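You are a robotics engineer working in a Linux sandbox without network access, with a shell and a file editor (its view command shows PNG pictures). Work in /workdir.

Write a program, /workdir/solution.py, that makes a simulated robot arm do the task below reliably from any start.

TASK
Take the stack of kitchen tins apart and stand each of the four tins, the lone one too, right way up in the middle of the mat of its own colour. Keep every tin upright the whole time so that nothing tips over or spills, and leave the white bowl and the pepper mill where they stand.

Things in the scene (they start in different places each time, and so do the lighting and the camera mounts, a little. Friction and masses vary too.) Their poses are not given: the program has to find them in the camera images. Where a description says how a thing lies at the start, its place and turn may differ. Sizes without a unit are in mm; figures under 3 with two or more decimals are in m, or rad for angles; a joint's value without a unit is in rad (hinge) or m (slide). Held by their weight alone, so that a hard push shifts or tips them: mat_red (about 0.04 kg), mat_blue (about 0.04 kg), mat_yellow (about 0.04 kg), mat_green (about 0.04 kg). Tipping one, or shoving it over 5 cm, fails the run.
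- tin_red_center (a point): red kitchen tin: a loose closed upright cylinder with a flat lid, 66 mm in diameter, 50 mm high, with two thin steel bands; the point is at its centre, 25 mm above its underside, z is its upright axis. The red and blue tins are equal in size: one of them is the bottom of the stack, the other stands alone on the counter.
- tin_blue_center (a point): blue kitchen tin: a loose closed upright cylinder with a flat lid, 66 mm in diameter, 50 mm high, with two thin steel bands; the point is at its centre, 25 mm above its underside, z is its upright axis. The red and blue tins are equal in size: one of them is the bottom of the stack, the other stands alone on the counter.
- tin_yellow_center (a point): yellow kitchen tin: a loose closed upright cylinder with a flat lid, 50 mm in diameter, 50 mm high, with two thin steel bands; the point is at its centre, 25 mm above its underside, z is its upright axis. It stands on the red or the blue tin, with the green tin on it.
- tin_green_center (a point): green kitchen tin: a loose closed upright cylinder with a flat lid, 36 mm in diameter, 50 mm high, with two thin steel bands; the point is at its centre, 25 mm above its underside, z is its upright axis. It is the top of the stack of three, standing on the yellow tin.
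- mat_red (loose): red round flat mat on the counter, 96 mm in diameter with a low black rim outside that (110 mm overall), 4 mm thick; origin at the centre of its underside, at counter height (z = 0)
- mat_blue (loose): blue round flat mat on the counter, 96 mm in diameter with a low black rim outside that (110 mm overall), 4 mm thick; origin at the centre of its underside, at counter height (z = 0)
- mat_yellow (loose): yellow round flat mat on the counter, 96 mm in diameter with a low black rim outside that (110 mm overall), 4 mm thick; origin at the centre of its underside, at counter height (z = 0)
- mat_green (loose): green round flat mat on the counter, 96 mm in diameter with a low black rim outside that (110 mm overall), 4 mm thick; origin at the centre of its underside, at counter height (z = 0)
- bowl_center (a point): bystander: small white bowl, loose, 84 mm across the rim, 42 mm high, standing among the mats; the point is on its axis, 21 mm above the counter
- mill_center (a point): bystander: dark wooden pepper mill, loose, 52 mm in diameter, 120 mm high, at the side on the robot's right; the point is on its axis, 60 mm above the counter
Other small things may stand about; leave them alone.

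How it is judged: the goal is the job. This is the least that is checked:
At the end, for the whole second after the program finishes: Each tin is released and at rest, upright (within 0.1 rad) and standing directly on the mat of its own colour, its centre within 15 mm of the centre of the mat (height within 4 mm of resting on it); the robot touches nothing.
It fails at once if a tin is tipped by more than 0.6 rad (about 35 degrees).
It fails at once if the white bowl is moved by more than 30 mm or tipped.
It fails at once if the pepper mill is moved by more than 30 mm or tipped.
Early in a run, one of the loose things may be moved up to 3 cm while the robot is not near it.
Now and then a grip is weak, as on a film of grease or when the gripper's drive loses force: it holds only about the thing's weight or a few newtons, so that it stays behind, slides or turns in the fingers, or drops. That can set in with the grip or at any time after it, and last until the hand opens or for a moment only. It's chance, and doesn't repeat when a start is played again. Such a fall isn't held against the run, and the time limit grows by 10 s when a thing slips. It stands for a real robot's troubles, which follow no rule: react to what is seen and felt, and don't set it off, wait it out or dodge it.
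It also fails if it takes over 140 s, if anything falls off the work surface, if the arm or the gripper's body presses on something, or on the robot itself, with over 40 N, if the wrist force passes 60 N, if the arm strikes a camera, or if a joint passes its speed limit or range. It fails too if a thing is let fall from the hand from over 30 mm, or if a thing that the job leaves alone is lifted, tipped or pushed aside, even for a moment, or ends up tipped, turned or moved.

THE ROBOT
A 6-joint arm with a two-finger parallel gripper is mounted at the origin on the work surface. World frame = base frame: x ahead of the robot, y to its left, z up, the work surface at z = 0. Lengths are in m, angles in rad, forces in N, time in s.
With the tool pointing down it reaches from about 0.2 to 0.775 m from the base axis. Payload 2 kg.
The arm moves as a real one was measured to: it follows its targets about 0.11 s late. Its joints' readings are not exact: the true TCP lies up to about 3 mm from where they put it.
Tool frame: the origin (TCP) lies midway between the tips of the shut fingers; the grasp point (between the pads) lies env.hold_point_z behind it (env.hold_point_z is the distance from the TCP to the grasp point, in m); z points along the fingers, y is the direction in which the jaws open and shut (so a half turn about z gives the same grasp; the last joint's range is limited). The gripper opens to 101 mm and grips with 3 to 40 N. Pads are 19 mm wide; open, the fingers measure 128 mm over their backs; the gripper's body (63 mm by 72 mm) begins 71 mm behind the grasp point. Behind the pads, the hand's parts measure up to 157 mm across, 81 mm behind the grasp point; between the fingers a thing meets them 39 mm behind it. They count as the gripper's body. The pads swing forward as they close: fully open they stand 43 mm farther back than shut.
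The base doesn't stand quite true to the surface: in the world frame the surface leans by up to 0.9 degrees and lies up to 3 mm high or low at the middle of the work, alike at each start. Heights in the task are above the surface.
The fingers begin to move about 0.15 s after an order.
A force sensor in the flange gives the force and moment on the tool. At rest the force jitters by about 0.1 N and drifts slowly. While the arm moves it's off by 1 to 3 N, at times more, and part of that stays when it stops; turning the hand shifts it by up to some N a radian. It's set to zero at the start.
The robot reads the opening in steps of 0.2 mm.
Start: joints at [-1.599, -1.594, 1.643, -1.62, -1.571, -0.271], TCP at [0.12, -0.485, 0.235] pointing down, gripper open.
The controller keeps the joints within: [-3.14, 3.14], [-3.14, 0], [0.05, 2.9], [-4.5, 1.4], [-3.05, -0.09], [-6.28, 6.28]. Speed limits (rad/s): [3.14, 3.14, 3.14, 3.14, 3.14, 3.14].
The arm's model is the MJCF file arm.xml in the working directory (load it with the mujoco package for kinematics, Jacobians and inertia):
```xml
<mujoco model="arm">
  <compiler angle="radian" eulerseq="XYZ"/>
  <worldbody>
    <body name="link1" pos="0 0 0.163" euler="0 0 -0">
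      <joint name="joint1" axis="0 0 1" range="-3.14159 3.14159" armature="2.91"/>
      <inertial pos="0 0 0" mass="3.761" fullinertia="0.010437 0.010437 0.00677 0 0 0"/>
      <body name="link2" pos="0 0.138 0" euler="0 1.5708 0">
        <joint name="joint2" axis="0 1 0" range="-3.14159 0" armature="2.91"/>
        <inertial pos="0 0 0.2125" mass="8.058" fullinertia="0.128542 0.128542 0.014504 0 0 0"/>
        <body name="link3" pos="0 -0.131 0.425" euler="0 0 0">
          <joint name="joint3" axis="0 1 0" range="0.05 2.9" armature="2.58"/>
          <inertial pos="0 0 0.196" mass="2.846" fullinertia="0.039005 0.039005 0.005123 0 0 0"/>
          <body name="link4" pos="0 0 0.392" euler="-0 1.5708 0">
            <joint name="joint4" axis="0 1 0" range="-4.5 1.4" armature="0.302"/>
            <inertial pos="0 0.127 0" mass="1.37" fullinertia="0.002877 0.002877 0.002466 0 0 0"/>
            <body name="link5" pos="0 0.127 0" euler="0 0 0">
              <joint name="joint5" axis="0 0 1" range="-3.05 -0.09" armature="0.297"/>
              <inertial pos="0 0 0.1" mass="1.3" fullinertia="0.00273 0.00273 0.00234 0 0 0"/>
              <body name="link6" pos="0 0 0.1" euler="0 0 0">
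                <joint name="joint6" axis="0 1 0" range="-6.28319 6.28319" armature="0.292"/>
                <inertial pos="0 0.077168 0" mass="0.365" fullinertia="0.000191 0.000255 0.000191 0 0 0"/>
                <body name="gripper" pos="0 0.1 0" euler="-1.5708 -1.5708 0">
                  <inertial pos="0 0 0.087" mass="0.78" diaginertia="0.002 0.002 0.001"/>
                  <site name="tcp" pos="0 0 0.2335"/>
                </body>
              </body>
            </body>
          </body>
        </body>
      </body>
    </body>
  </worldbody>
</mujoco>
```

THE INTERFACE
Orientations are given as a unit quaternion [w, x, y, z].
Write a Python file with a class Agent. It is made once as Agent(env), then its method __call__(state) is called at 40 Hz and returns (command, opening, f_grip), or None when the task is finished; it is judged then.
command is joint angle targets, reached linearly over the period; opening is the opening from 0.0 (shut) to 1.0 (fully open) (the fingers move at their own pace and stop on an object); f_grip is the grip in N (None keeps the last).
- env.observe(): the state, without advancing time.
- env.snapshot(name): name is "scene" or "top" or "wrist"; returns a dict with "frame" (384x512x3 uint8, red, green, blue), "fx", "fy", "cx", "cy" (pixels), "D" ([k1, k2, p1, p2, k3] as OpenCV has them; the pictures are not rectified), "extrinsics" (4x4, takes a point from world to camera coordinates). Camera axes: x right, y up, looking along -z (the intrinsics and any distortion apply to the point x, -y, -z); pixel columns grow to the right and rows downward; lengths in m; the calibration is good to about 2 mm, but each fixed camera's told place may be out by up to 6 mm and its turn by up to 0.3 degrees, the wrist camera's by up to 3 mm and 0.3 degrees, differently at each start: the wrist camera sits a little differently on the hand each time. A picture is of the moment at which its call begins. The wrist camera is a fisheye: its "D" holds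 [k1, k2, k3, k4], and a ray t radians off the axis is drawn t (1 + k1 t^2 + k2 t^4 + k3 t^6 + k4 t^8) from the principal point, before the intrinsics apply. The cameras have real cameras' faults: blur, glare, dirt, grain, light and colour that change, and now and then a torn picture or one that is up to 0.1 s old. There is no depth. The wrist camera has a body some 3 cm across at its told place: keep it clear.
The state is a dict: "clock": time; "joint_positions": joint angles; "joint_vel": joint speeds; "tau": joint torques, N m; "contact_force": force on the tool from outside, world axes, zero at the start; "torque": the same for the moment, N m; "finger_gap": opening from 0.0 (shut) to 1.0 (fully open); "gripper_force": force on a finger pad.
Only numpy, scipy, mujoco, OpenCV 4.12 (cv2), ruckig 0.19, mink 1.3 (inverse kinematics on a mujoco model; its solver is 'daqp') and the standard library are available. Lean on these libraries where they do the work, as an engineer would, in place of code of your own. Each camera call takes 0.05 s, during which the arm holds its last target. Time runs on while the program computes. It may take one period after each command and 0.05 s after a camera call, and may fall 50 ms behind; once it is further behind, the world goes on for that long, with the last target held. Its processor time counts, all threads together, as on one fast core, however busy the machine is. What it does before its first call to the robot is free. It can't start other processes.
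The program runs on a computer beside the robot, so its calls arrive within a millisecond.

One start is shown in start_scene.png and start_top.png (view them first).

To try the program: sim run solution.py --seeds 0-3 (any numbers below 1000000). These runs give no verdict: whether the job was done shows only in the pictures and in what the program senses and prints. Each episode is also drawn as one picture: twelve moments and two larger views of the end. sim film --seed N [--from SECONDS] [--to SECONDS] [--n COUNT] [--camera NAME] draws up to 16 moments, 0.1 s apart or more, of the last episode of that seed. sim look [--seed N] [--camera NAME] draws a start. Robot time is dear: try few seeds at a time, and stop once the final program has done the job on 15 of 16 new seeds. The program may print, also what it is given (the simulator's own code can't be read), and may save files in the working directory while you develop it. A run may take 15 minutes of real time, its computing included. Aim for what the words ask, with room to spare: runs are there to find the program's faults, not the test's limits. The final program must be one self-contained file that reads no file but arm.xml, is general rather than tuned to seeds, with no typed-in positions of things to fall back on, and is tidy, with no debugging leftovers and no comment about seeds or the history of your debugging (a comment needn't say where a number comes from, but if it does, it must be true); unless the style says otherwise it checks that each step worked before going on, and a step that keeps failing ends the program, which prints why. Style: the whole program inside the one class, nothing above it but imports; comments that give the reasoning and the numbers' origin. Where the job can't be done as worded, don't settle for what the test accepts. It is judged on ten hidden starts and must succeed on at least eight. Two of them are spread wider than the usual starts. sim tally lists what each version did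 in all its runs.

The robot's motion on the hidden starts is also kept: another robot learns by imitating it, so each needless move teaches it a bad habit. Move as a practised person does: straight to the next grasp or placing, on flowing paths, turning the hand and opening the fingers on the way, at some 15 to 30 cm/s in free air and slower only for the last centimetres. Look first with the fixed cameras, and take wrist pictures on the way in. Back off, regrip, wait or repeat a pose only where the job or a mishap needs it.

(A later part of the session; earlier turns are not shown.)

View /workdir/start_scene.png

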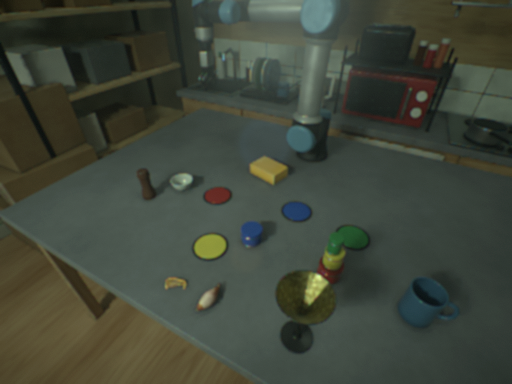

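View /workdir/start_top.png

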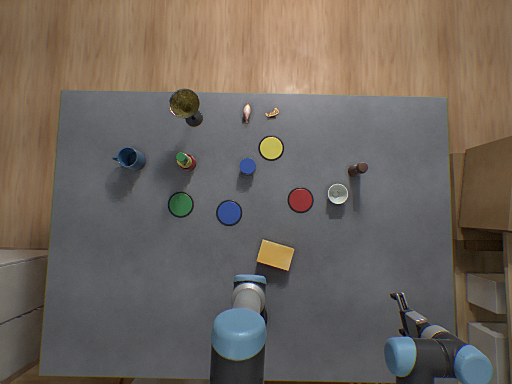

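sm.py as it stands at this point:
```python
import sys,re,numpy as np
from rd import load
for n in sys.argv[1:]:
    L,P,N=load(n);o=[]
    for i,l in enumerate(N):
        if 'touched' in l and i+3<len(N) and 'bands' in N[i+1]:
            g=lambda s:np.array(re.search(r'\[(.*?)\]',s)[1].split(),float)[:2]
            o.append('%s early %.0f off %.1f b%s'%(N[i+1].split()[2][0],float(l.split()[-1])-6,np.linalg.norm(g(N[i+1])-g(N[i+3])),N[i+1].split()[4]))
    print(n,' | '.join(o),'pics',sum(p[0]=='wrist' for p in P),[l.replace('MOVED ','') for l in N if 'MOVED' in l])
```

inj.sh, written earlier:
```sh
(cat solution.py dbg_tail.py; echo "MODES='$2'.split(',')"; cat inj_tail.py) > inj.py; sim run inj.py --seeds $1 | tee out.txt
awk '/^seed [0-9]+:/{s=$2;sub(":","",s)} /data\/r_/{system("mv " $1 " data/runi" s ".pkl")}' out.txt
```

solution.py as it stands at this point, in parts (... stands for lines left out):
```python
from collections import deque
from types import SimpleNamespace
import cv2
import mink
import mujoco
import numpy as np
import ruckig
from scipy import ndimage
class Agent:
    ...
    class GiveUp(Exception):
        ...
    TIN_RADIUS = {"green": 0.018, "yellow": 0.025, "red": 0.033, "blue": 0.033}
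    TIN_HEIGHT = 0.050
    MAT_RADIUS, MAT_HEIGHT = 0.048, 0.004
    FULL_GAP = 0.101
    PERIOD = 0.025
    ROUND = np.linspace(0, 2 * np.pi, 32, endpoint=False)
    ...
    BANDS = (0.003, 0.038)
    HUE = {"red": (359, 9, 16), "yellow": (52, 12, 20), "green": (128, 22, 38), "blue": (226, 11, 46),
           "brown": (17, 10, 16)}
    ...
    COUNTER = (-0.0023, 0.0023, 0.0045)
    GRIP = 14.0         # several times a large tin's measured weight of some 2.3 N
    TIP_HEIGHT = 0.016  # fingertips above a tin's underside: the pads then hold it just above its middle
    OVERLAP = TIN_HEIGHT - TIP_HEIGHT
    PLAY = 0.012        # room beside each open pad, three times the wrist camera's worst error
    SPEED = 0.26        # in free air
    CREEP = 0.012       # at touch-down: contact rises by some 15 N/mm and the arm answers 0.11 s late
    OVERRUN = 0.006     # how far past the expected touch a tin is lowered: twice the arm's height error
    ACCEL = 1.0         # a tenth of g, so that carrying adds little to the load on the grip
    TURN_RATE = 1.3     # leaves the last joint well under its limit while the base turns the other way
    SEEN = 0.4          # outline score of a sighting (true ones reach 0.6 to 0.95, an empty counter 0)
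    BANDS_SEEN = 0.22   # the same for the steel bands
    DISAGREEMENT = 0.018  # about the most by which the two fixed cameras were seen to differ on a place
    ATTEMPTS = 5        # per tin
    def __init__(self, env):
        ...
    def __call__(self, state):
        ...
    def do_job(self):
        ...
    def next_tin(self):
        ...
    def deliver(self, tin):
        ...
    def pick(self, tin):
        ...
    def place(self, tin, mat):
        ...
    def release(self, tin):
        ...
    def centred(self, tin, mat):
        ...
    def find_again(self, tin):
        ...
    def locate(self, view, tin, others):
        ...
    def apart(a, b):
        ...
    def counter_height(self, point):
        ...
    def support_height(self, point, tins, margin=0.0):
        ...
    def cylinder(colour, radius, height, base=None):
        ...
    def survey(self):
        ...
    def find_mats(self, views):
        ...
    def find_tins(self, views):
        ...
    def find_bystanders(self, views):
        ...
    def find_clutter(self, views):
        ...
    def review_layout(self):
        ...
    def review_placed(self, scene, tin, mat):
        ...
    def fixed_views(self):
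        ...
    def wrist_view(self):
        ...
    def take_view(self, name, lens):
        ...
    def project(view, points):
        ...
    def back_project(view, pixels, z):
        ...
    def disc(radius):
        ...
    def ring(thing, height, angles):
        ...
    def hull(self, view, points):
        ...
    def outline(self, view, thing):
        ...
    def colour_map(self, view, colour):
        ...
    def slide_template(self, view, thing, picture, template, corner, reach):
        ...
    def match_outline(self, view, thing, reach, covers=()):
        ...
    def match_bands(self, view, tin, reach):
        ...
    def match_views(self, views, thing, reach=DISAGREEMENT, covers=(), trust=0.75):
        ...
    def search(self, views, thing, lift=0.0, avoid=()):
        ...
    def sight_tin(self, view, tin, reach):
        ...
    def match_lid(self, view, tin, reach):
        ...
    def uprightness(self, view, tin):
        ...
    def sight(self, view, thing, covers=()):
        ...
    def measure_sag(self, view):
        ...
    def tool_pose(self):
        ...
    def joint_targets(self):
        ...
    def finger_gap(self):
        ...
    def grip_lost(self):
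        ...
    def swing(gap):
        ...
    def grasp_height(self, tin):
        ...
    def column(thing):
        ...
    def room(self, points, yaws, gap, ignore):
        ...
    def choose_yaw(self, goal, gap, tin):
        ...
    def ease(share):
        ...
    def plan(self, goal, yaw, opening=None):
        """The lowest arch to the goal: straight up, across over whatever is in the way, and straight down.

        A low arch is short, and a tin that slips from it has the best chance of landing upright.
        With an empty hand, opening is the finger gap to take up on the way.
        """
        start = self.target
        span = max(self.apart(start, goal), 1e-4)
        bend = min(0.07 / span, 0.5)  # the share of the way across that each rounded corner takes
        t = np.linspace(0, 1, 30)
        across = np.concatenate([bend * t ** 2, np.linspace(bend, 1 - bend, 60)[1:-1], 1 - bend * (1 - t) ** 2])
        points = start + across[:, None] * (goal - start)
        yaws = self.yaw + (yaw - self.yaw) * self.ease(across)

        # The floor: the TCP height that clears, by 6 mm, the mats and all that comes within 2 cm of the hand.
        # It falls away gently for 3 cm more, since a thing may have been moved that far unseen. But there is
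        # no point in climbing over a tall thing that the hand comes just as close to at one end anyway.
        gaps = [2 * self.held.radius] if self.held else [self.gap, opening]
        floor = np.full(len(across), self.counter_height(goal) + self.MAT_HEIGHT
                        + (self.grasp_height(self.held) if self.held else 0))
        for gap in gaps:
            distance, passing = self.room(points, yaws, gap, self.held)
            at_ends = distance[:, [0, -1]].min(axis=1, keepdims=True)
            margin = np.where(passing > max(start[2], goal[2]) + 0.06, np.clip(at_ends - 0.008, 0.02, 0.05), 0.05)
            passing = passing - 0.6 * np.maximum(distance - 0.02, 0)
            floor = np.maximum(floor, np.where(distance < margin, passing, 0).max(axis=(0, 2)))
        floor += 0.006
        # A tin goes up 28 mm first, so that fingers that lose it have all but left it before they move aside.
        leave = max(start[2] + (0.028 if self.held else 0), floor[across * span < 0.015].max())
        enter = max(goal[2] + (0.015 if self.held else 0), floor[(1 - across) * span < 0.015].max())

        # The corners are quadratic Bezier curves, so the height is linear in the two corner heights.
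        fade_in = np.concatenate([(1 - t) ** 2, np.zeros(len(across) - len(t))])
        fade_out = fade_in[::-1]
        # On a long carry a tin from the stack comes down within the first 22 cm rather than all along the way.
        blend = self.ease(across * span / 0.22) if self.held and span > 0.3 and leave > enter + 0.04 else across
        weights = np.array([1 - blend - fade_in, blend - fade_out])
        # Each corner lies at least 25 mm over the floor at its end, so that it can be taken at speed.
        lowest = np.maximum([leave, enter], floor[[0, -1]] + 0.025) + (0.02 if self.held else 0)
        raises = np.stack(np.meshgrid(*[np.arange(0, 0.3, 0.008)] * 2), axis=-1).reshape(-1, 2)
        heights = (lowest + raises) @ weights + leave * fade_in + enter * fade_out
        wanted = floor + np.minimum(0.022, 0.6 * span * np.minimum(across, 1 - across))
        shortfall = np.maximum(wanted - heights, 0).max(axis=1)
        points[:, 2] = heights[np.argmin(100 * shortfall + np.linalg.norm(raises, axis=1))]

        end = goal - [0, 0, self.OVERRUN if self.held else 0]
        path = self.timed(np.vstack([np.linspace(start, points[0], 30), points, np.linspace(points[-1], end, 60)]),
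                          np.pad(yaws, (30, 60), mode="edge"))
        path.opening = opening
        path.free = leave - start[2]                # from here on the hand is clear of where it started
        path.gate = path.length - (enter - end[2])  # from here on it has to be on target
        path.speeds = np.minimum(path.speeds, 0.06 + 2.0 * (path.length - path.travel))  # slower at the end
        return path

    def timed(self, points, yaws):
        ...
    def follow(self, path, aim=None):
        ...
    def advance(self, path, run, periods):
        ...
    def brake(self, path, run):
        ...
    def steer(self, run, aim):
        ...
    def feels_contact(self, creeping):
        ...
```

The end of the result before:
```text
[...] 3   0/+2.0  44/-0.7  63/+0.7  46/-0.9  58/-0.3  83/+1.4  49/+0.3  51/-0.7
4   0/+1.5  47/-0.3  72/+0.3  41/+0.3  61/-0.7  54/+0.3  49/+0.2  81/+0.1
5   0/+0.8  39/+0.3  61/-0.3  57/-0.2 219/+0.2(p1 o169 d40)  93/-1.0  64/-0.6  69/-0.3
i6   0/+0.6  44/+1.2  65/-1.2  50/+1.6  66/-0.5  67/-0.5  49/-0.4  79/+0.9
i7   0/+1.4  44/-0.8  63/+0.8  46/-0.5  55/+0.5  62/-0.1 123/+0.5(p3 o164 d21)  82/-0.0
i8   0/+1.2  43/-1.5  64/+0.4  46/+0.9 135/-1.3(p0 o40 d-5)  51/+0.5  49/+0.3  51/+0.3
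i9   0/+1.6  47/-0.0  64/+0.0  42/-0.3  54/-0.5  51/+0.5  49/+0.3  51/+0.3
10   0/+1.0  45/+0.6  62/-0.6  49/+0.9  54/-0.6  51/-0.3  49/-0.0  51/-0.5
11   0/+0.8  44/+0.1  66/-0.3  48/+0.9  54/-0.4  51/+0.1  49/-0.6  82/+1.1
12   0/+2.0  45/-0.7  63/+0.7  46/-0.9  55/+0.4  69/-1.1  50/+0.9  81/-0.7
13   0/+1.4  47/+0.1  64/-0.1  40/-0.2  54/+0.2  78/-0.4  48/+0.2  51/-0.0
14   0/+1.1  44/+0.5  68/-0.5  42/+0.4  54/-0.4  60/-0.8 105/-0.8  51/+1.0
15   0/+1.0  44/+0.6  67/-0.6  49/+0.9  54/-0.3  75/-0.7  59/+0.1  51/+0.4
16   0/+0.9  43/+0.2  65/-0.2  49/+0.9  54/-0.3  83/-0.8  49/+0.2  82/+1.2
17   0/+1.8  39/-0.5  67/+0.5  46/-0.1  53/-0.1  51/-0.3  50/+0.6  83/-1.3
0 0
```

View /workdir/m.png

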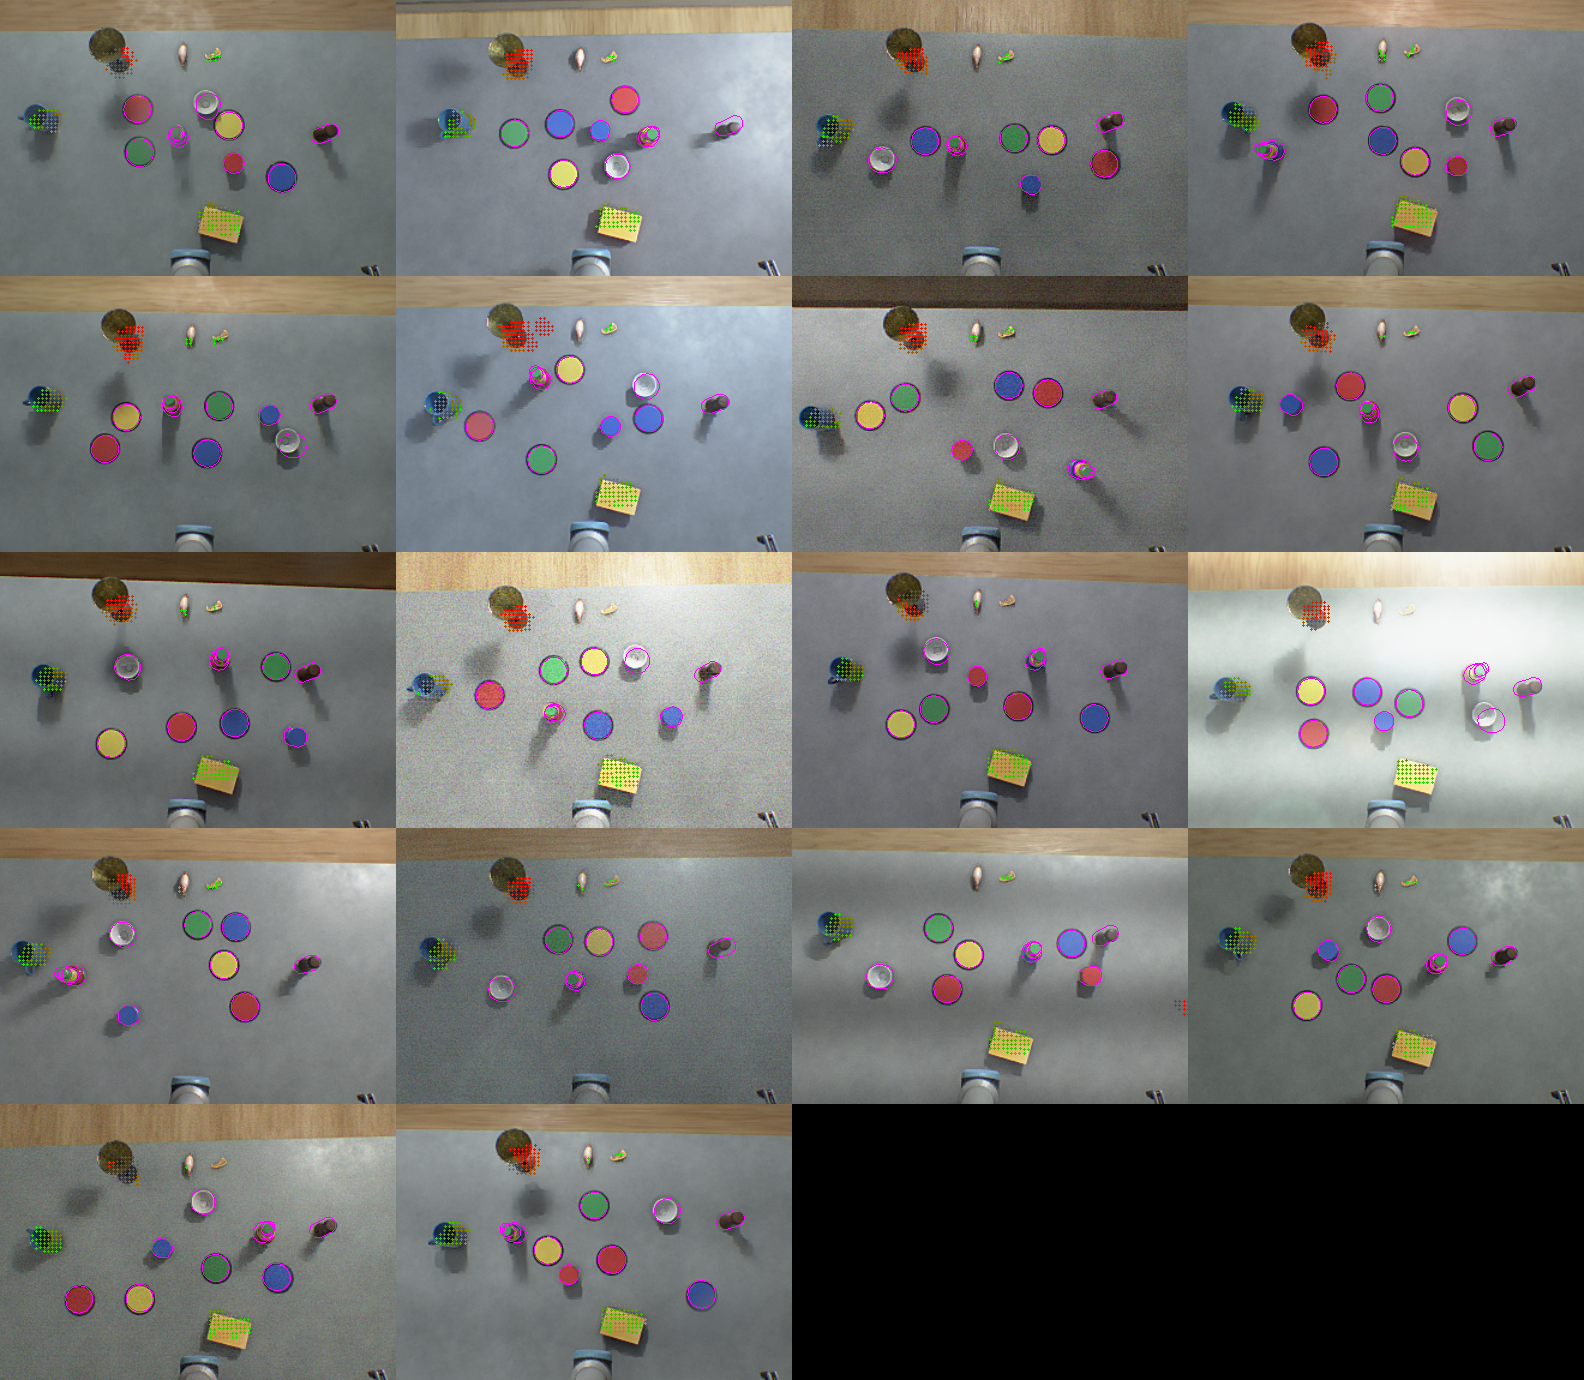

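```bash
cd /workdir; sed -i 's/np.clip(at_ends - 0.008, 0.02, 0.05), 0.05)/np.clip(at_ends - 0.008, 0.02, 0.035), 0.05)/' solution.py
cat >> inj_tail.py <<'E'
    def sight(s,view,thing,covers=()):
        r=super().sight(view,thing,covers)
        if r and thing is s.mats['green'] and len(s.done)<2 and s.tins['yellow'].base[2]>.03: thing.base=thing.base+[.012,-.02,0]
        return r
E
bash inj.sh 13 none,stay,slide,none; python sm.py i13; cat solution.py; awk 'length>120' solution.py
```

```text
seed 13: ran (25.84 s, 0.12 s of it while the program computed)
  peaks (forces smoothed over 0.04 s; joint_speed as a share of its limit): {'wrist_N': 13.98, 'joint_speed': 0.29}
  printed:
    data/r_8287493752.pkl
    inject stay yellow 8.17
    At 8.8 s the yellow tin slipped from the fingers; looking for it again.
    inject slide blue 18.02
    All four tins stand on their mats.
seed 13 drawn, picture: /workdir/pics/film_36_13.png
1 run
i13 g early 0 off 23.6 b0.84 | y early 0 off 3.0 b0.67 | g early 0 off 4.6 b0.76 | b early 12 off 0.4 b0.89 | r early 0 off 2.6 b0.92 pics 29 ['3.52 p5 green 0.004 [ 14.5 -18.8   0. ]', '7.79 p13 green 0.05 [-0.7  7.   0. ]', '7.79 p13 green 0.004 [-16.8  24.1   0. ]', '13.79 p25 brown 0.12 [ 3.5 18.3  0. ]']
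from collections import deque
from types import SimpleNamespace

import cv2
import mink
import mujoco
import numpy as np
import ruckig
from scipy import ndimage


class Agent:
    """Unstacks the tins and stands each one on the mat of its colour.

    Every thing is modelled as an upright cylinder of known size and found by sliding its predicted
    outline over a colour map. The fixed cameras give the layout to about 1 cm; wrist pictures taken
    on the way in steer the end of each move. The hand always points straight down, which keeps the
    tins upright. The job is written as a generator that yields once per control period.
    Units are m, rad, s and N.
    """

    class GiveUp(Exception):
        """A step keeps failing; the message says which."""

    # Sizes from the task description.
    TIN_RADIUS = {"green": 0.018, "yellow": 0.025, "red": 0.033, "blue": 0.033}
    TIN_HEIGHT = 0.050
    MAT_RADIUS, MAT_HEIGHT = 0.048, 0.004
    FULL_GAP = 0.101
    PERIOD = 0.025
    ROUND = np.linspace(0, 2 * np.pi, 32, endpoint=False)

    # Read off the camera pictures: the heights of a tin's two steel bands, and each colour's hue after
    # balancing on the grey counter (degrees: centre, usual spread, spread under overexposure).
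    BANDS = (0.003, 0.038)
    HUE = {"red": (359, 9, 16), "yellow": (52, 12, 20), "green": (128, 22, 38), "blue": (226, 11, 46),
           "brown": (17, 10, 16)}

    # The counter as z = a + b x + c y, fitted to four fingertip touches. It is alike at each start.
    COUNTER = (-0.0023, 0.0023, 0.0045)

    GRIP = 14.0         # several times a large tin's measured weight of some 2.3 N
    TIP_HEIGHT = 0.016  # fingertips above a tin's underside: the pads then hold it just above its middle
    OVERLAP = TIN_HEIGHT - TIP_HEIGHT
    PLAY = 0.012        # room beside each open pad, three times the wrist camera's worst error
    SPEED = 0.26        # in free air
    CREEP = 0.012       # at touch-down: contact rises by some 15 N/mm and the arm answers 0.11 s late
    OVERRUN = 0.006     # how far past the expected touch a tin is lowered: twice the arm's height error
    ACCEL = 1.0         # a tenth of g, so that carrying adds little to the load on the grip
    TURN_RATE = 1.3     # leaves the last joint well under its limit while the base turns the other way
    SEEN = 0.4          # outline score of a sighting (true ones reach 0.6 to 0.95, an empty counter 0)
    BANDS_SEEN = 0.22   # the same for the steel bands
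    DISAGREEMENT = 0.018  # about the most by which the two fixed cameras were seen to differ on a place
    ATTEMPTS = 5        # per tin

    def __init__(self, env):
        cv2.setNumThreads(1)
        model = mujoco.MjModel.from_xml_path("arm.xml")
        self.measured = mink.Configuration(model)
        self.commanded = mink.Configuration(model)
        self.ik_task = mink.FrameTask("tcp", "site", position_cost=1.0, orientation_cost=0.3)
        self.ik_limits = [mink.ConfigurationLimit(model)]
        self.env = env
        self.state = env.observe()
        self.commanded.update(self.state["joint_positions"])
        self.target, axes = self.tool_pose()
        self.yaw = np.arctan2(axes[1, 0], axes[0, 0])
        self.gap = self.FULL_GAP
        self.lift_forces = deque(maxlen=10)
        self.mats, self.tins = {}, {}
        self.bystanders = []
        self.clutter = np.zeros((0, 4))  # columns to keep clear of: x, y, radius, top
        self.camera_errors = []          # measurements of the wrist camera's error along the jaws
        self.held = None                 # the tin in the hand
        self.held_gap = 0.0              # the finger gap at which it was gripped
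        self.job = self.do_job()

    def __call__(self, state):
        self.state = state
        self.lift_forces.append(state["contact_force"][2])
        try:
            next(self.job)
        except StopIteration:
            return None
        except self.GiveUp as reason:
            print(f"Stopped: {reason}.")
            return None
        return self.joint_targets(), self.gap / self.FULL_GAP, self.GRIP

    # ------------------------------------------------------------------ the job

    def do_job(self):
        self.survey()
        for _ in range(2 * len(self.tins)):  # a tin that is moved after it was placed comes up again
            tin = self.next_tin()
            if tin is None:
                break
            yield from self.deliver(tin)
        else:
            raise self.GiveUp("the tins do not stay in the middle of their mats")
        # Draw the fingers up clear of the last lid.
        yield from self.follow(self.timed(np.linspace(self.target, self.target + [0, 0, 0.06], 40), self.yaw))
        print("All four tins stand on their mats.")

    def next_tin(self):
        """The stack from the top down, then the two large tins in the order with less empty travel."""
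        waiting = [tin for colour, tin in self.tins.items() if not self.centred(tin, self.mats[colour])]
        if [tin.colour for tin in waiting] == ["red", "blue"]:
            waiting = min(waiting, waiting[::-1], key=lambda pair: self.apart(self.target, pair[0].base)
                          + self.apart(self.mats[pair[0].colour].base, pair[1].base))
        return waiting[0] if waiting else None

    def deliver(self, tin):
        """Brings one tin to its mat; after a mishap, finds it again and carries on from there."""
        mat = self.mats[tin.colour]
        for _ in range(self.ATTEMPTS):
            trouble = (yield from self.pick(tin)) or (yield from self.place(tin, mat))
            if not trouble:
                return
            print(f"At {self.state['clock']:.1f} s the {tin.colour} tin {trouble}; looking for it again.")
            yield from self.find_again(tin)
            if self.centred(tin, mat):
                return
        raise self.GiveUp(f"{self.ATTEMPTS} attempts on the {tin.colour} tin failed; in the last it {trouble}")

    def pick(self, tin):
        """Grasps a tin. Returns what went wrong, or None."""
        width = 2 * tin.radius
        opening = width + 2 * self.PLAY
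        goal = tin.base + [0, 0, self.grasp_height(tin)]
        path = self.plan(goal, self.choose_yaw(goal, opening, tin), opening)
        if (yield from self.follow(path, aim=tin)) != "arrived":
            return "could not be approached where it was expected"
        for other in self.tins.values():  # the wrist camera has now placed the tins under this one, too
            if other.base[2] < tin.base[2] - 0.04 and self.apart(other.base, goal) < 0.015:
                other.base = np.append(tin.base[:2], other.base[2])
        # Order only 10 mm less than the width: fingers that miss then don't swing down onto anything.
        self.gap = width - 0.010
        yield
        self.review_layout()
        # The fingers start after 0.15 s and close within 0.25 s more; wait until they have stopped.
        gaps = deque(maxlen=3)
        for _ in range(40):
            yield
            gaps.append(self.finger_gap())
            if len(gaps) == 3 and np.ptp(gaps) < 0.0005 and gaps[-1] < opening - 0.004:
                break
        if abs(gaps[-1] - width) > 0.003:
            yield from self.release(tin)
            return "was not gripped across its width"
        self.held, self.held_gap = tin, gaps[-1]
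        return None

    def place(self, tin, mat):
        """Carries the held tin to its mat, sets it down by feel and lets go. Returns what went wrong, or None."""
        for _ in range(3):
            goal = mat.base + [0, 0, mat.height + self.grasp_height(tin)]
            yaw = self.choose_yaw(goal, 2 * (tin.radius + self.PLAY), tin)
            outcome = yield from self.follow(self.plan(goal, yaw), aim=mat)
            # Never open in mid-air: the grip may have faltered for an instant only, and a touch higher up
            # than the tin can hang, which is by as much as the pads overlap it, is not the mat.
            caught = outcome == "slipped" and not self.grip_lost()
            blocked = outcome == "touched" and self.target[2] - goal[2] > self.OVERLAP + 0.004
            if not (caught or blocked):
                break
        else:
            raise self.GiveUp(f"the {tin.colour} tin could not be lowered onto its mat")
        yield from self.release(tin)
        if outcome == "slipped":
            return "slipped from the fingers"
        tin.base[2] = mat.base[2] + mat.height
        view = self.wrist_view()
        score, base = self.match_bands(view, tin, 0.02)
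        if score > self.BANDS_SEEN:
            tin.base = base
        elif outcome != "touched":
            return "was neither felt nor seen to stand"
        self.sight(view, mat, covers=[tin])
        return None if self.centred(tin, mat) else "did not come to stand in the middle of its mat"

    def release(self, tin):
        """Opens the fingers and waits until they are off the tin, 1 s at most."""
        self.held = None
        self.gap = 2 * (tin.radius + self.PLAY)
        for _ in range(40):
            yield
            if self.finger_gap() > 2 * tin.radius + 0.004:
                return

    def centred(self, tin, mat):
        """Two thirds of the 15 mm allowed, the rest being kept for measuring error."""
        return self.apart(tin.base, mat.base) < 0.010 and abs(tin.base[2] - mat.base[2] - mat.height) < 0.008

    def find_again(self, tin):
        """Looks for a lost tin from where the hand is, then from above each place that hints at it."""
        mat = self.mats[tin.colour]
        others = [other for other in self.tins.values() if other is not tin]
        lost_at = place = tin.base
        for rise in (None, 0.08, 0.18, 0.08):  # near enough for the bands to show, and once high for a wide view
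            tin.base = place = np.append(place[:2], self.support_height(place, others, margin=tin.radius))
            if rise:
                yield from self.follow(self.plan(place + [0, 0, rise], self.yaw, self.gap))
            for _ in range(6):  # lets the arm and the tin settle, so that even a late picture is a true one
                yield
            view = self.wrist_view()
            self.sight(view, mat, covers=others)
            # Before it has moved, the hand may hide part of the tin, so only a clear sighting will do.
            if self.locate(view, tin, others) > (1.0 if rise else 1.5) * self.SEEN:
                self.sight(view, mat, covers=self.tins.values())
                return
            # A patch of its colour is a hint: one within bouncing distance, or one that the fixed cameras show.
            hints = [hint for hint in self.search([view], tin, avoid=[mat]) if self.apart(hint[1], lost_at) < 0.2]
            if rise:
                views = self.fixed_views()
                hints += [self.search(views, tin, storey * tin.height, avoid=[mat])[0] for storey in range(3)]
            place = max([(0.75 * self.SEEN, lost_at)] + hints, key=lambda hint: hint[0])[1]
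        raise self.GiveUp(f"the {tin.colour} tin is nowhere to be seen standing upright")

    def locate(self, view, tin, others):
        """Moves a tin to where, and on what, a wrist picture best shows it standing. Returns the score."""
        place = tin.base
        reach = 0.07  # twice as far as a tin flies on when it falls from the top of the stack
        # The tin may stand on the counter, a mat or another tin. A height is believed only if it puts
        # the tin over such a support.
        counter = self.counter_height(place)
        lids = [other.base[2] + other.height for other in others if self.apart(other.base, place) < reach]
        found = [(0.0, place)]
        for z in [counter, counter + self.MAT_HEIGHT] + lids:
            for match in (self.match_lid, self.match_bands):
                tin.base = np.append(place[:2], z)
                for within in (reach, 0.01):
                    tin.base = match(view, tin, within)[1]
                if abs(self.support_height(tin.base, others, margin=0.005) - z) < 0.003:
                    found.append((self.uprightness(view, tin), tin.base))
        score, tin.base = max(found, key=lambda result: result[0])
        return score

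    # ------------------------------------------------------------------ the layout

    @staticmethod
    def apart(a, b):
        return np.hypot(a[0] - b[0], a[1] - b[1])

    def counter_height(self, point):
        return self.COUNTER[0] + self.COUNTER[1] * point[0] + self.COUNTER[2] * point[1]

    def support_height(self, point, tins, margin=0.0):
        """Height of the highest of the counter, the mats and the given tins under a point."""
        return max([self.counter_height(point)] + [t.base[2] + t.height for t in [*self.mats.values(), *tins]
                                                   if self.apart(t.base, point) < t.radius + margin])

    @staticmethod
    def cylinder(colour, radius, height, base=None):
        """A thing; base is the centre of its underside."""
        return SimpleNamespace(colour=colour, radius=radius, height=height, base=base)

    def survey(self):
        """Finds everything with the fixed cameras; a torn or glaring picture earns another look."""
        for _ in range(4):
            views = self.fixed_views()
            missing = self.find_mats(views) or self.find_tins(views)
            if not missing:
                self.find_bystanders(views)
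                self.find_clutter(views)
                return
        raise self.GiveUp(f"the fixed cameras do not show {missing}")

    def find_mats(self, views):
        for colour in self.TIN_RADIUS:
            mat = self.mats[colour] = self.cylinder(colour, self.MAT_RADIUS, self.MAT_HEIGHT)
            score, mat.base = self.search(views, mat)[0]
            if score < self.SEEN:
                return f"the {colour} mat"
        return None

    def find_tins(self, views):
        self.tins = {c: self.cylinder(c, r, self.TIN_HEIGHT) for c, r in self.TIN_RADIUS.items()}
        green, yellow = self.tins["green"], self.tins["yellow"]
        storey = np.array([0, 0, self.TIN_HEIGHT])

        # The stack is green over yellow. Asking for both tells it from the edge of the green mat.
        stacks = []
< truncated lines 294-630 >
...lace(step, 1.0)
        return self.commanded.q.copy()

    def finger_gap(self):
        return self.state["finger_gap"] * self.FULL_GAP

    def grip_lost(self):
        """The pads' force vanishes the moment a tin leaves them, and a period later they have closed by 3 mm."""
        return self.state["gripper_force"] < 0.1 or self.finger_gap() < self.held_gap - 0.003

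    @staticmethod
    def swing(gap):
        """How far the fingertips stand behind the TCP.

        A 55 mm link set 3.2 mm out gives the stated 43 mm at full opening, and agrees within 0.5 mm
        with touches on the counter at four other openings.
        """
        return 0.0549 - np.sqrt(0.055 ** 2 - (0.0032 + gap / 2) ** 2)

    def grasp_height(self, tin):
        """Height of the TCP above the underside of a tin that it holds."""
        return self.TIP_HEIGHT - self.swing(2 * tin.radius)

    @staticmethod
    def column(thing):
        return [thing.base[0], thing.base[1], thing.radius, thing.base[2] + thing.height]

    def room(self, points, yaws, gap, ignore):
        """For each hand part, pose and obstacle: the level distance, and the TCP height that passes over it."""
        things = [tin for tin in self.tins.values() if tin is not ignore] + self.bystanders
        x, y, radius, top = np.vstack([[self.column(thing) for thing in things], self.clutter]).T
        # Boxes about the tool axis, from the robot's description and the camera's told place:
        # centre in x, half length in x, half width in y, rounding, underside above the TCP.
        parts = [(0, 0.011, gap / 2 + 0.014, 0, self.swing(gap)),          # fingers
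                 (0, 0.018, gap / 2 + 0.028, 0, self.swing(gap) + 0.035),  # knuckles
                 (0, 0.032, 0.036, 0, 0.086),                              # body
                 (0.055, 0.055, 0.030, 0, 0.150),                          # camera
                 (0, 0, 0, 0.06, 0.200)]                                   # wrist
        if self.held:
            parts.append((0, 0, 0, self.held.radius, -self.grasp_height(self.held)))
        dx, dy = x - points[:, :1], y - points[:, 1:2]
        cos, sin = np.cos(yaws)[:, None], np.sin(yaws)[:, None]
        along, across = dx * cos + dy * sin, np.abs(dx * sin - dy * cos)
        distance = [np.hypot(np.maximum(np.abs(along - centre) - length, 0), np.maximum(across - width, 0))
                    - rounding - radius for centre, length, width, rounding, _ in parts]
        return np.array(distance), np.array([top - part[4] for part in parts])[:, None]

    def choose_yaw(self, goal, gap, tin):
        """Tins are round, so any yaw grips: take the least turn that leaves the hand 4 cm of room."""
        bearing = np.arctan2(goal[1], goal[0])
        unturned = self.yaw + bearing - np.arctan2(self.target[1], self.target[0])  # the last joint stays put
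        yaws = unturned + np.linspace(-1.8, 1.8, 37)
        distance, passing = self.room(goal[None], yaws, gap, tin)
        # Heights are known far better than places, so room overhead counts double.
        clearance = np.maximum(distance, 2 * (goal[2] - passing)).min(axis=(0, 2))
        # A centimetre of room is worth half a radian; a slight pull keeps the last joint near mid-range.
        cost = 50 * np.maximum(0.04 - clearance, 0) + np.abs(yaws - unturned) ** 2 / 2 + (yaws - bearing) ** 2 / 20
        return yaws[np.argmin(cost)]

    # ------------------------------------------------------------------ moving

    @staticmethod
    def ease(share):
        share = np.clip(share, 0, 1)
        return share ** 2 * (3 - 2 * share)

    def plan(self, goal, yaw, opening=None):
        """The lowest arch to the goal: straight up, across over whatever is in the way, and straight down.

        A low arch is short, and a tin that slips from it has the best chance of landing upright.
        With an empty hand, opening is the finger gap to take up on the way.
        """
        start = self.target
        span = max(self.apart(start, goal), 1e-4)
        bend = min(0.07 / span, 0.5)  # the share of the way across that each rounded corner takes
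        t = np.linspace(0, 1, 30)
        across = np.concatenate([bend * t ** 2, np.linspace(bend, 1 - bend, 60)[1:-1], 1 - bend * (1 - t) ** 2])
        points = start + across[:, None] * (goal - start)
        yaws = self.yaw + (yaw - self.yaw) * self.ease(across)

        # The floor: the TCP height that clears, by 6 mm, the mats and all that comes within 2 cm of the hand.
        # It falls away gently for 3 cm more, since a thing may have been moved that far unseen. But there is
        # no point in climbing over a tall thing that the hand comes just as close to at one end anyway.
        gaps = [2 * self.held.radius] if self.held else [self.gap, opening]
        floor = np.full(len(across), self.counter_height(goal) + self.MAT_HEIGHT
                        + (self.grasp_height(self.held) if self.held else 0))
        for gap in gaps:
            distance, passing = self.room(points, yaws, gap, self.held)
            at_ends = distance[:, [0, -1]].min(axis=1, keepdims=True)
            margin = np.where(passing > max(start[2], goal[2]) + 0.06, np.clip(at_ends - 0.008, 0.02, 0.035), 0.05)
            passing = passing - 0.6 * np.maximum(distance - 0.02, 0)
            floor = np.maximum(floor, np.where(distance < margin, passing, 0).max(axis=(0, 2)))
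        floor += 0.006
        # A tin goes up 28 mm first, so that fingers that lose it have all but left it before they move aside.
        leave = max(start[2] + (0.028 if self.held else 0), floor[across * span < 0.015].max())
        enter = max(goal[2] + (0.015 if self.held else 0), floor[(1 - across) * span < 0.015].max())

        # The corners are quadratic Bezier curves, so the height is linear in the two corner heights.
        fade_in = np.concatenate([(1 - t) ** 2, np.zeros(len(across) - len(t))])
        fade_out = fade_in[::-1]
        # On a long carry a tin from the stack comes down within the first 22 cm rather than all along the way.
        blend = self.ease(across * span / 0.22) if self.held and span > 0.3 and leave > enter + 0.04 else across
        weights = np.array([1 - blend - fade_in, blend - fade_out])
        # Each corner lies at least 25 mm over the floor at its end, so that it can be taken at speed.
        lowest = np.maximum([leave, enter], floor[[0, -1]] + 0.025) + (0.02 if self.held else 0)
        raises = np.stack(np.meshgrid(*[np.arange(0, 0.3, 0.008)] * 2), axis=-1).reshape(-1, 2)
        heights = (lowest + raises) @ weights + leave * fade_in + enter * fade_out
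        wanted = floor + np.minimum(0.022, 0.6 * span * np.minimum(across, 1 - across))
        shortfall = np.maximum(wanted - heights, 0).max(axis=1)
        points[:, 2] = heights[np.argmin(100 * shortfall + np.linalg.norm(raises, axis=1))]

        end = goal - [0, 0, self.OVERRUN if self.held else 0]
        path = self.timed(np.vstack([np.linspace(start, points[0], 30), points, np.linspace(points[-1], end, 60)]),
                          np.pad(yaws, (30, 60), mode="edge"))
        path.opening = opening
        path.free = leave - start[2]                # from here on the hand is clear of where it started
        path.gate = path.length - (enter - end[2])  # from here on it has to be on target
        path.speeds = np.minimum(path.speeds, 0.06 + 2.0 * (path.length - path.travel))  # slower at the end
        return path

    def timed(self, points, yaws):
        """A path through the points, with the speed at each from which all bends and the end can be made."""
        poses = np.column_stack([points, np.broadcast_to(yaws, len(points))])
        poses = poses[np.append(True, np.linalg.norm(np.diff(points, axis=0), axis=1) > 1e-9)]
        moves = np.diff(poses, axis=0)
        steps = np.linalg.norm(moves[:, :3], axis=1)
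        bends = np.linalg.norm(np.diff(moves[:, :3] / steps[:, None], axis=0), axis=1) * 2 / (steps[1:] + steps[:-1])
        speeds = np.append(np.minimum(self.SPEED, self.TURN_RATE * steps / (np.abs(moves[:, 3]) + 1e-12)), 0)
        speeds[1:-1] = np.minimum(speeds[1:-1], np.sqrt(1.5 * self.ACCEL / (bends + 1e-9)))
        for i in reversed(range(len(steps))):
            speeds[i] = min(speeds[i], np.sqrt(speeds[i + 1] ** 2 + 2 * self.ACCEL * steps[i]))
        travel = np.append(0, np.cumsum(steps))
        return SimpleNamespace(poses=poses, speeds=speeds, travel=travel, length=travel[-1], gate=travel[-1],
                               free=0.0, opening=None)

    def follow(self, path, aim=None):
        """Runs a path, steering its end onto the thing aimed at and minding the grip and the force.

        Returns "arrived", "touched" (met something on the way down), "slipped" (the held tin is gone)
        or "unseen" (the tin aimed at is not there).
        """
        run = SimpleNamespace(travel=0.0, speed=0.0, stop=path.gate if aim else path.length, sag=0.0, pictures=0,
                              sure=aim is None, sightings=[aim.base] if aim else [],
                              steering=ruckig.Ruckig(3, self.PERIOD), shift=ruckig.InputParameter(3),
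                              shifted=ruckig.OutputParameter(3))
        run.shift.max_velocity, run.shift.max_acceleration = [0.15] * 3, [self.ACCEL] * 3
        run.shift.max_jerk = [20.0] * 3
        next_picture = 0.0
        while run.travel < path.length:
            if self.held:
                if self.grip_lost():
                    yield from self.brake(path, run)
                    return "slipped"
                # The pads were seen to sink in by over 0.5 mm once they hold only a tin's top centimetre.
                if self.finger_gap() < self.held_gap - 0.0005:
                    run.sag = max(run.sag, self.OVERLAP - 0.005)
                self.held.base = self.tool_pose()[0] - [0, 0, self.grasp_height(self.held) + run.sag]
            due = self.held is not None and path.length - run.travel < self.OVERRUN + run.sag + 0.003
            if run.travel > max(path.gate - 0.03, path.free + 0.02) and self.feels_contact(due):
                # Take back the lead that the command has on the arm; an empty hand also draws back a little.
                self.target = self.tool_pose()[0] + [0, 0, 0 if self.held else 0.01]
                return "touched"
            if (run.sure and self.apart(run.shift.current_position, run.shift.target_position) < 0.004
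                    and abs(path.poses[-1, 3] - self.yaw) < 0.2):
                run.stop = path.length

            # Pictures start 11 cm before the gate: near enough to be exact, early enough to steer without a halt.
            if not run.sure and run.travel >= max(path.gate - 0.11, path.free) and self.state["clock"] >= next_picture:
                # The target stands still for the two periods of a camera call. A double step before and
                # after it spreads that pause so evenly that the arm's own lag smooths it away.
                self.advance(path, run, 2)
                yield
                self.steer(run, aim)
                # The second picture comes from nearly overhead; any more follow quickly, the gate being near.
                next_picture = self.state["clock"] + (0.25 if run.pictures == 1 else 0.1)
                if not run.sure and run.pictures >= 10:
                    if not self.held:
                        yield from self.brake(path, run)
                        return "unseen"
                    run.sure = True  # the tin has to be set down somewhere; its place is checked afterwards
                self.advance(path, run, 2)
            else:
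                self.advance(path, run, 1)
            yield
        return "arrived"

    def advance(self, path, run, periods):
        for _ in range(periods):
            allowed = np.interp(run.travel + run.speed * self.PERIOD / 2, path.travel, path.speeds)
            if self.held:  # ease into a creep 2.5 mm before the touch is due, sooner if the tin hangs low
                allowed = min(allowed, self.CREEP + 8 * (path.length - self.OVERRUN - 0.0025 - run.sag - run.travel))
            run.speed = min(run.speed + self.ACCEL * self.PERIOD, max(allowed, self.CREEP),
                            np.sqrt(2 * self.ACCEL * (run.stop - run.travel)))
            run.travel = min(run.travel + run.speed * self.PERIOD, run.stop)
            run.steering.update(run.shift, run.shifted)
            run.shifted.pass_to_input(run.shift)
        *point, yaw = (np.interp(run.travel, path.travel, values) for values in path.poses.T)
        most = 1.2 * self.TURN_RATE * periods * self.PERIOD  # binds only on a path too short for its turn
        self.yaw += np.clip(yaw - self.yaw, -most, most)
        self.target = np.add(point, run.shift.current_position)
        # The fingers take up their next opening as soon as they are clear of the tin just set down.
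        if path.opening and run.travel >= path.free:
            self.gap = path.opening

    def brake(self, path, run):
        """Comes to rest along the path, but ends any descent at once: a fallen tin may be right under the fingers."""
        height = self.tool_pose()[0][2]
        # The command leads the sinking arm. Putting it as far above the arm instead stops it soonest.
        lowest = height + max(height - self.target[2], 0)
        run.stop = min(run.stop, run.travel + run.speed ** 2 / (2 * self.ACCEL))
        for _ in range(round(self.SPEED / self.ACCEL / self.PERIOD)):
            self.advance(path, run, 1)
            self.target[2] = max(self.target[2], lowest)
            yield

    def steer(self, run, aim):
        """Takes a wrist picture and shifts the rest of the path to where it shows the thing aimed at."""
        view = self.wrist_view()
        if self.held:
            self.held.base = view.tcp - [0, 0, self.grasp_height(self.held) + run.sag]
            sag = self.measure_sag(view)
            if sag is not None:
                run.sag = sag if sag > 0.005 else 0.0  # less than that is within the measurement's error
        if self.sight(view, aim, covers=self.tins.values()):
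            # A single picture may be torn or late, so it has to agree with an earlier sighting,
            # to a third of the fingers' play for a grasp and to under half the tolerance for a placing.
            nearest = min(self.apart(aim.base, earlier) for earlier in run.sightings)
            run.sure = run.pictures > 0 and nearest < (0.006 if self.held else 0.004)
            run.sightings.append(aim.base)
        run.pictures += 1
        run.shift.target_position = np.round(aim.base - run.sightings[0], 5).tolist()

    def feels_contact(self, creeping):
        """True on a jump in the upward force, which wanders by about 1 N when creeping and 3 N at speed."""
        rise = np.array(self.lift_forces) - np.median(self.lift_forces)
        return rise[-1] > 2.5 if creeping else rise[-1] > 6.0 and rise[-2] + rise[-1] > 10.0
```

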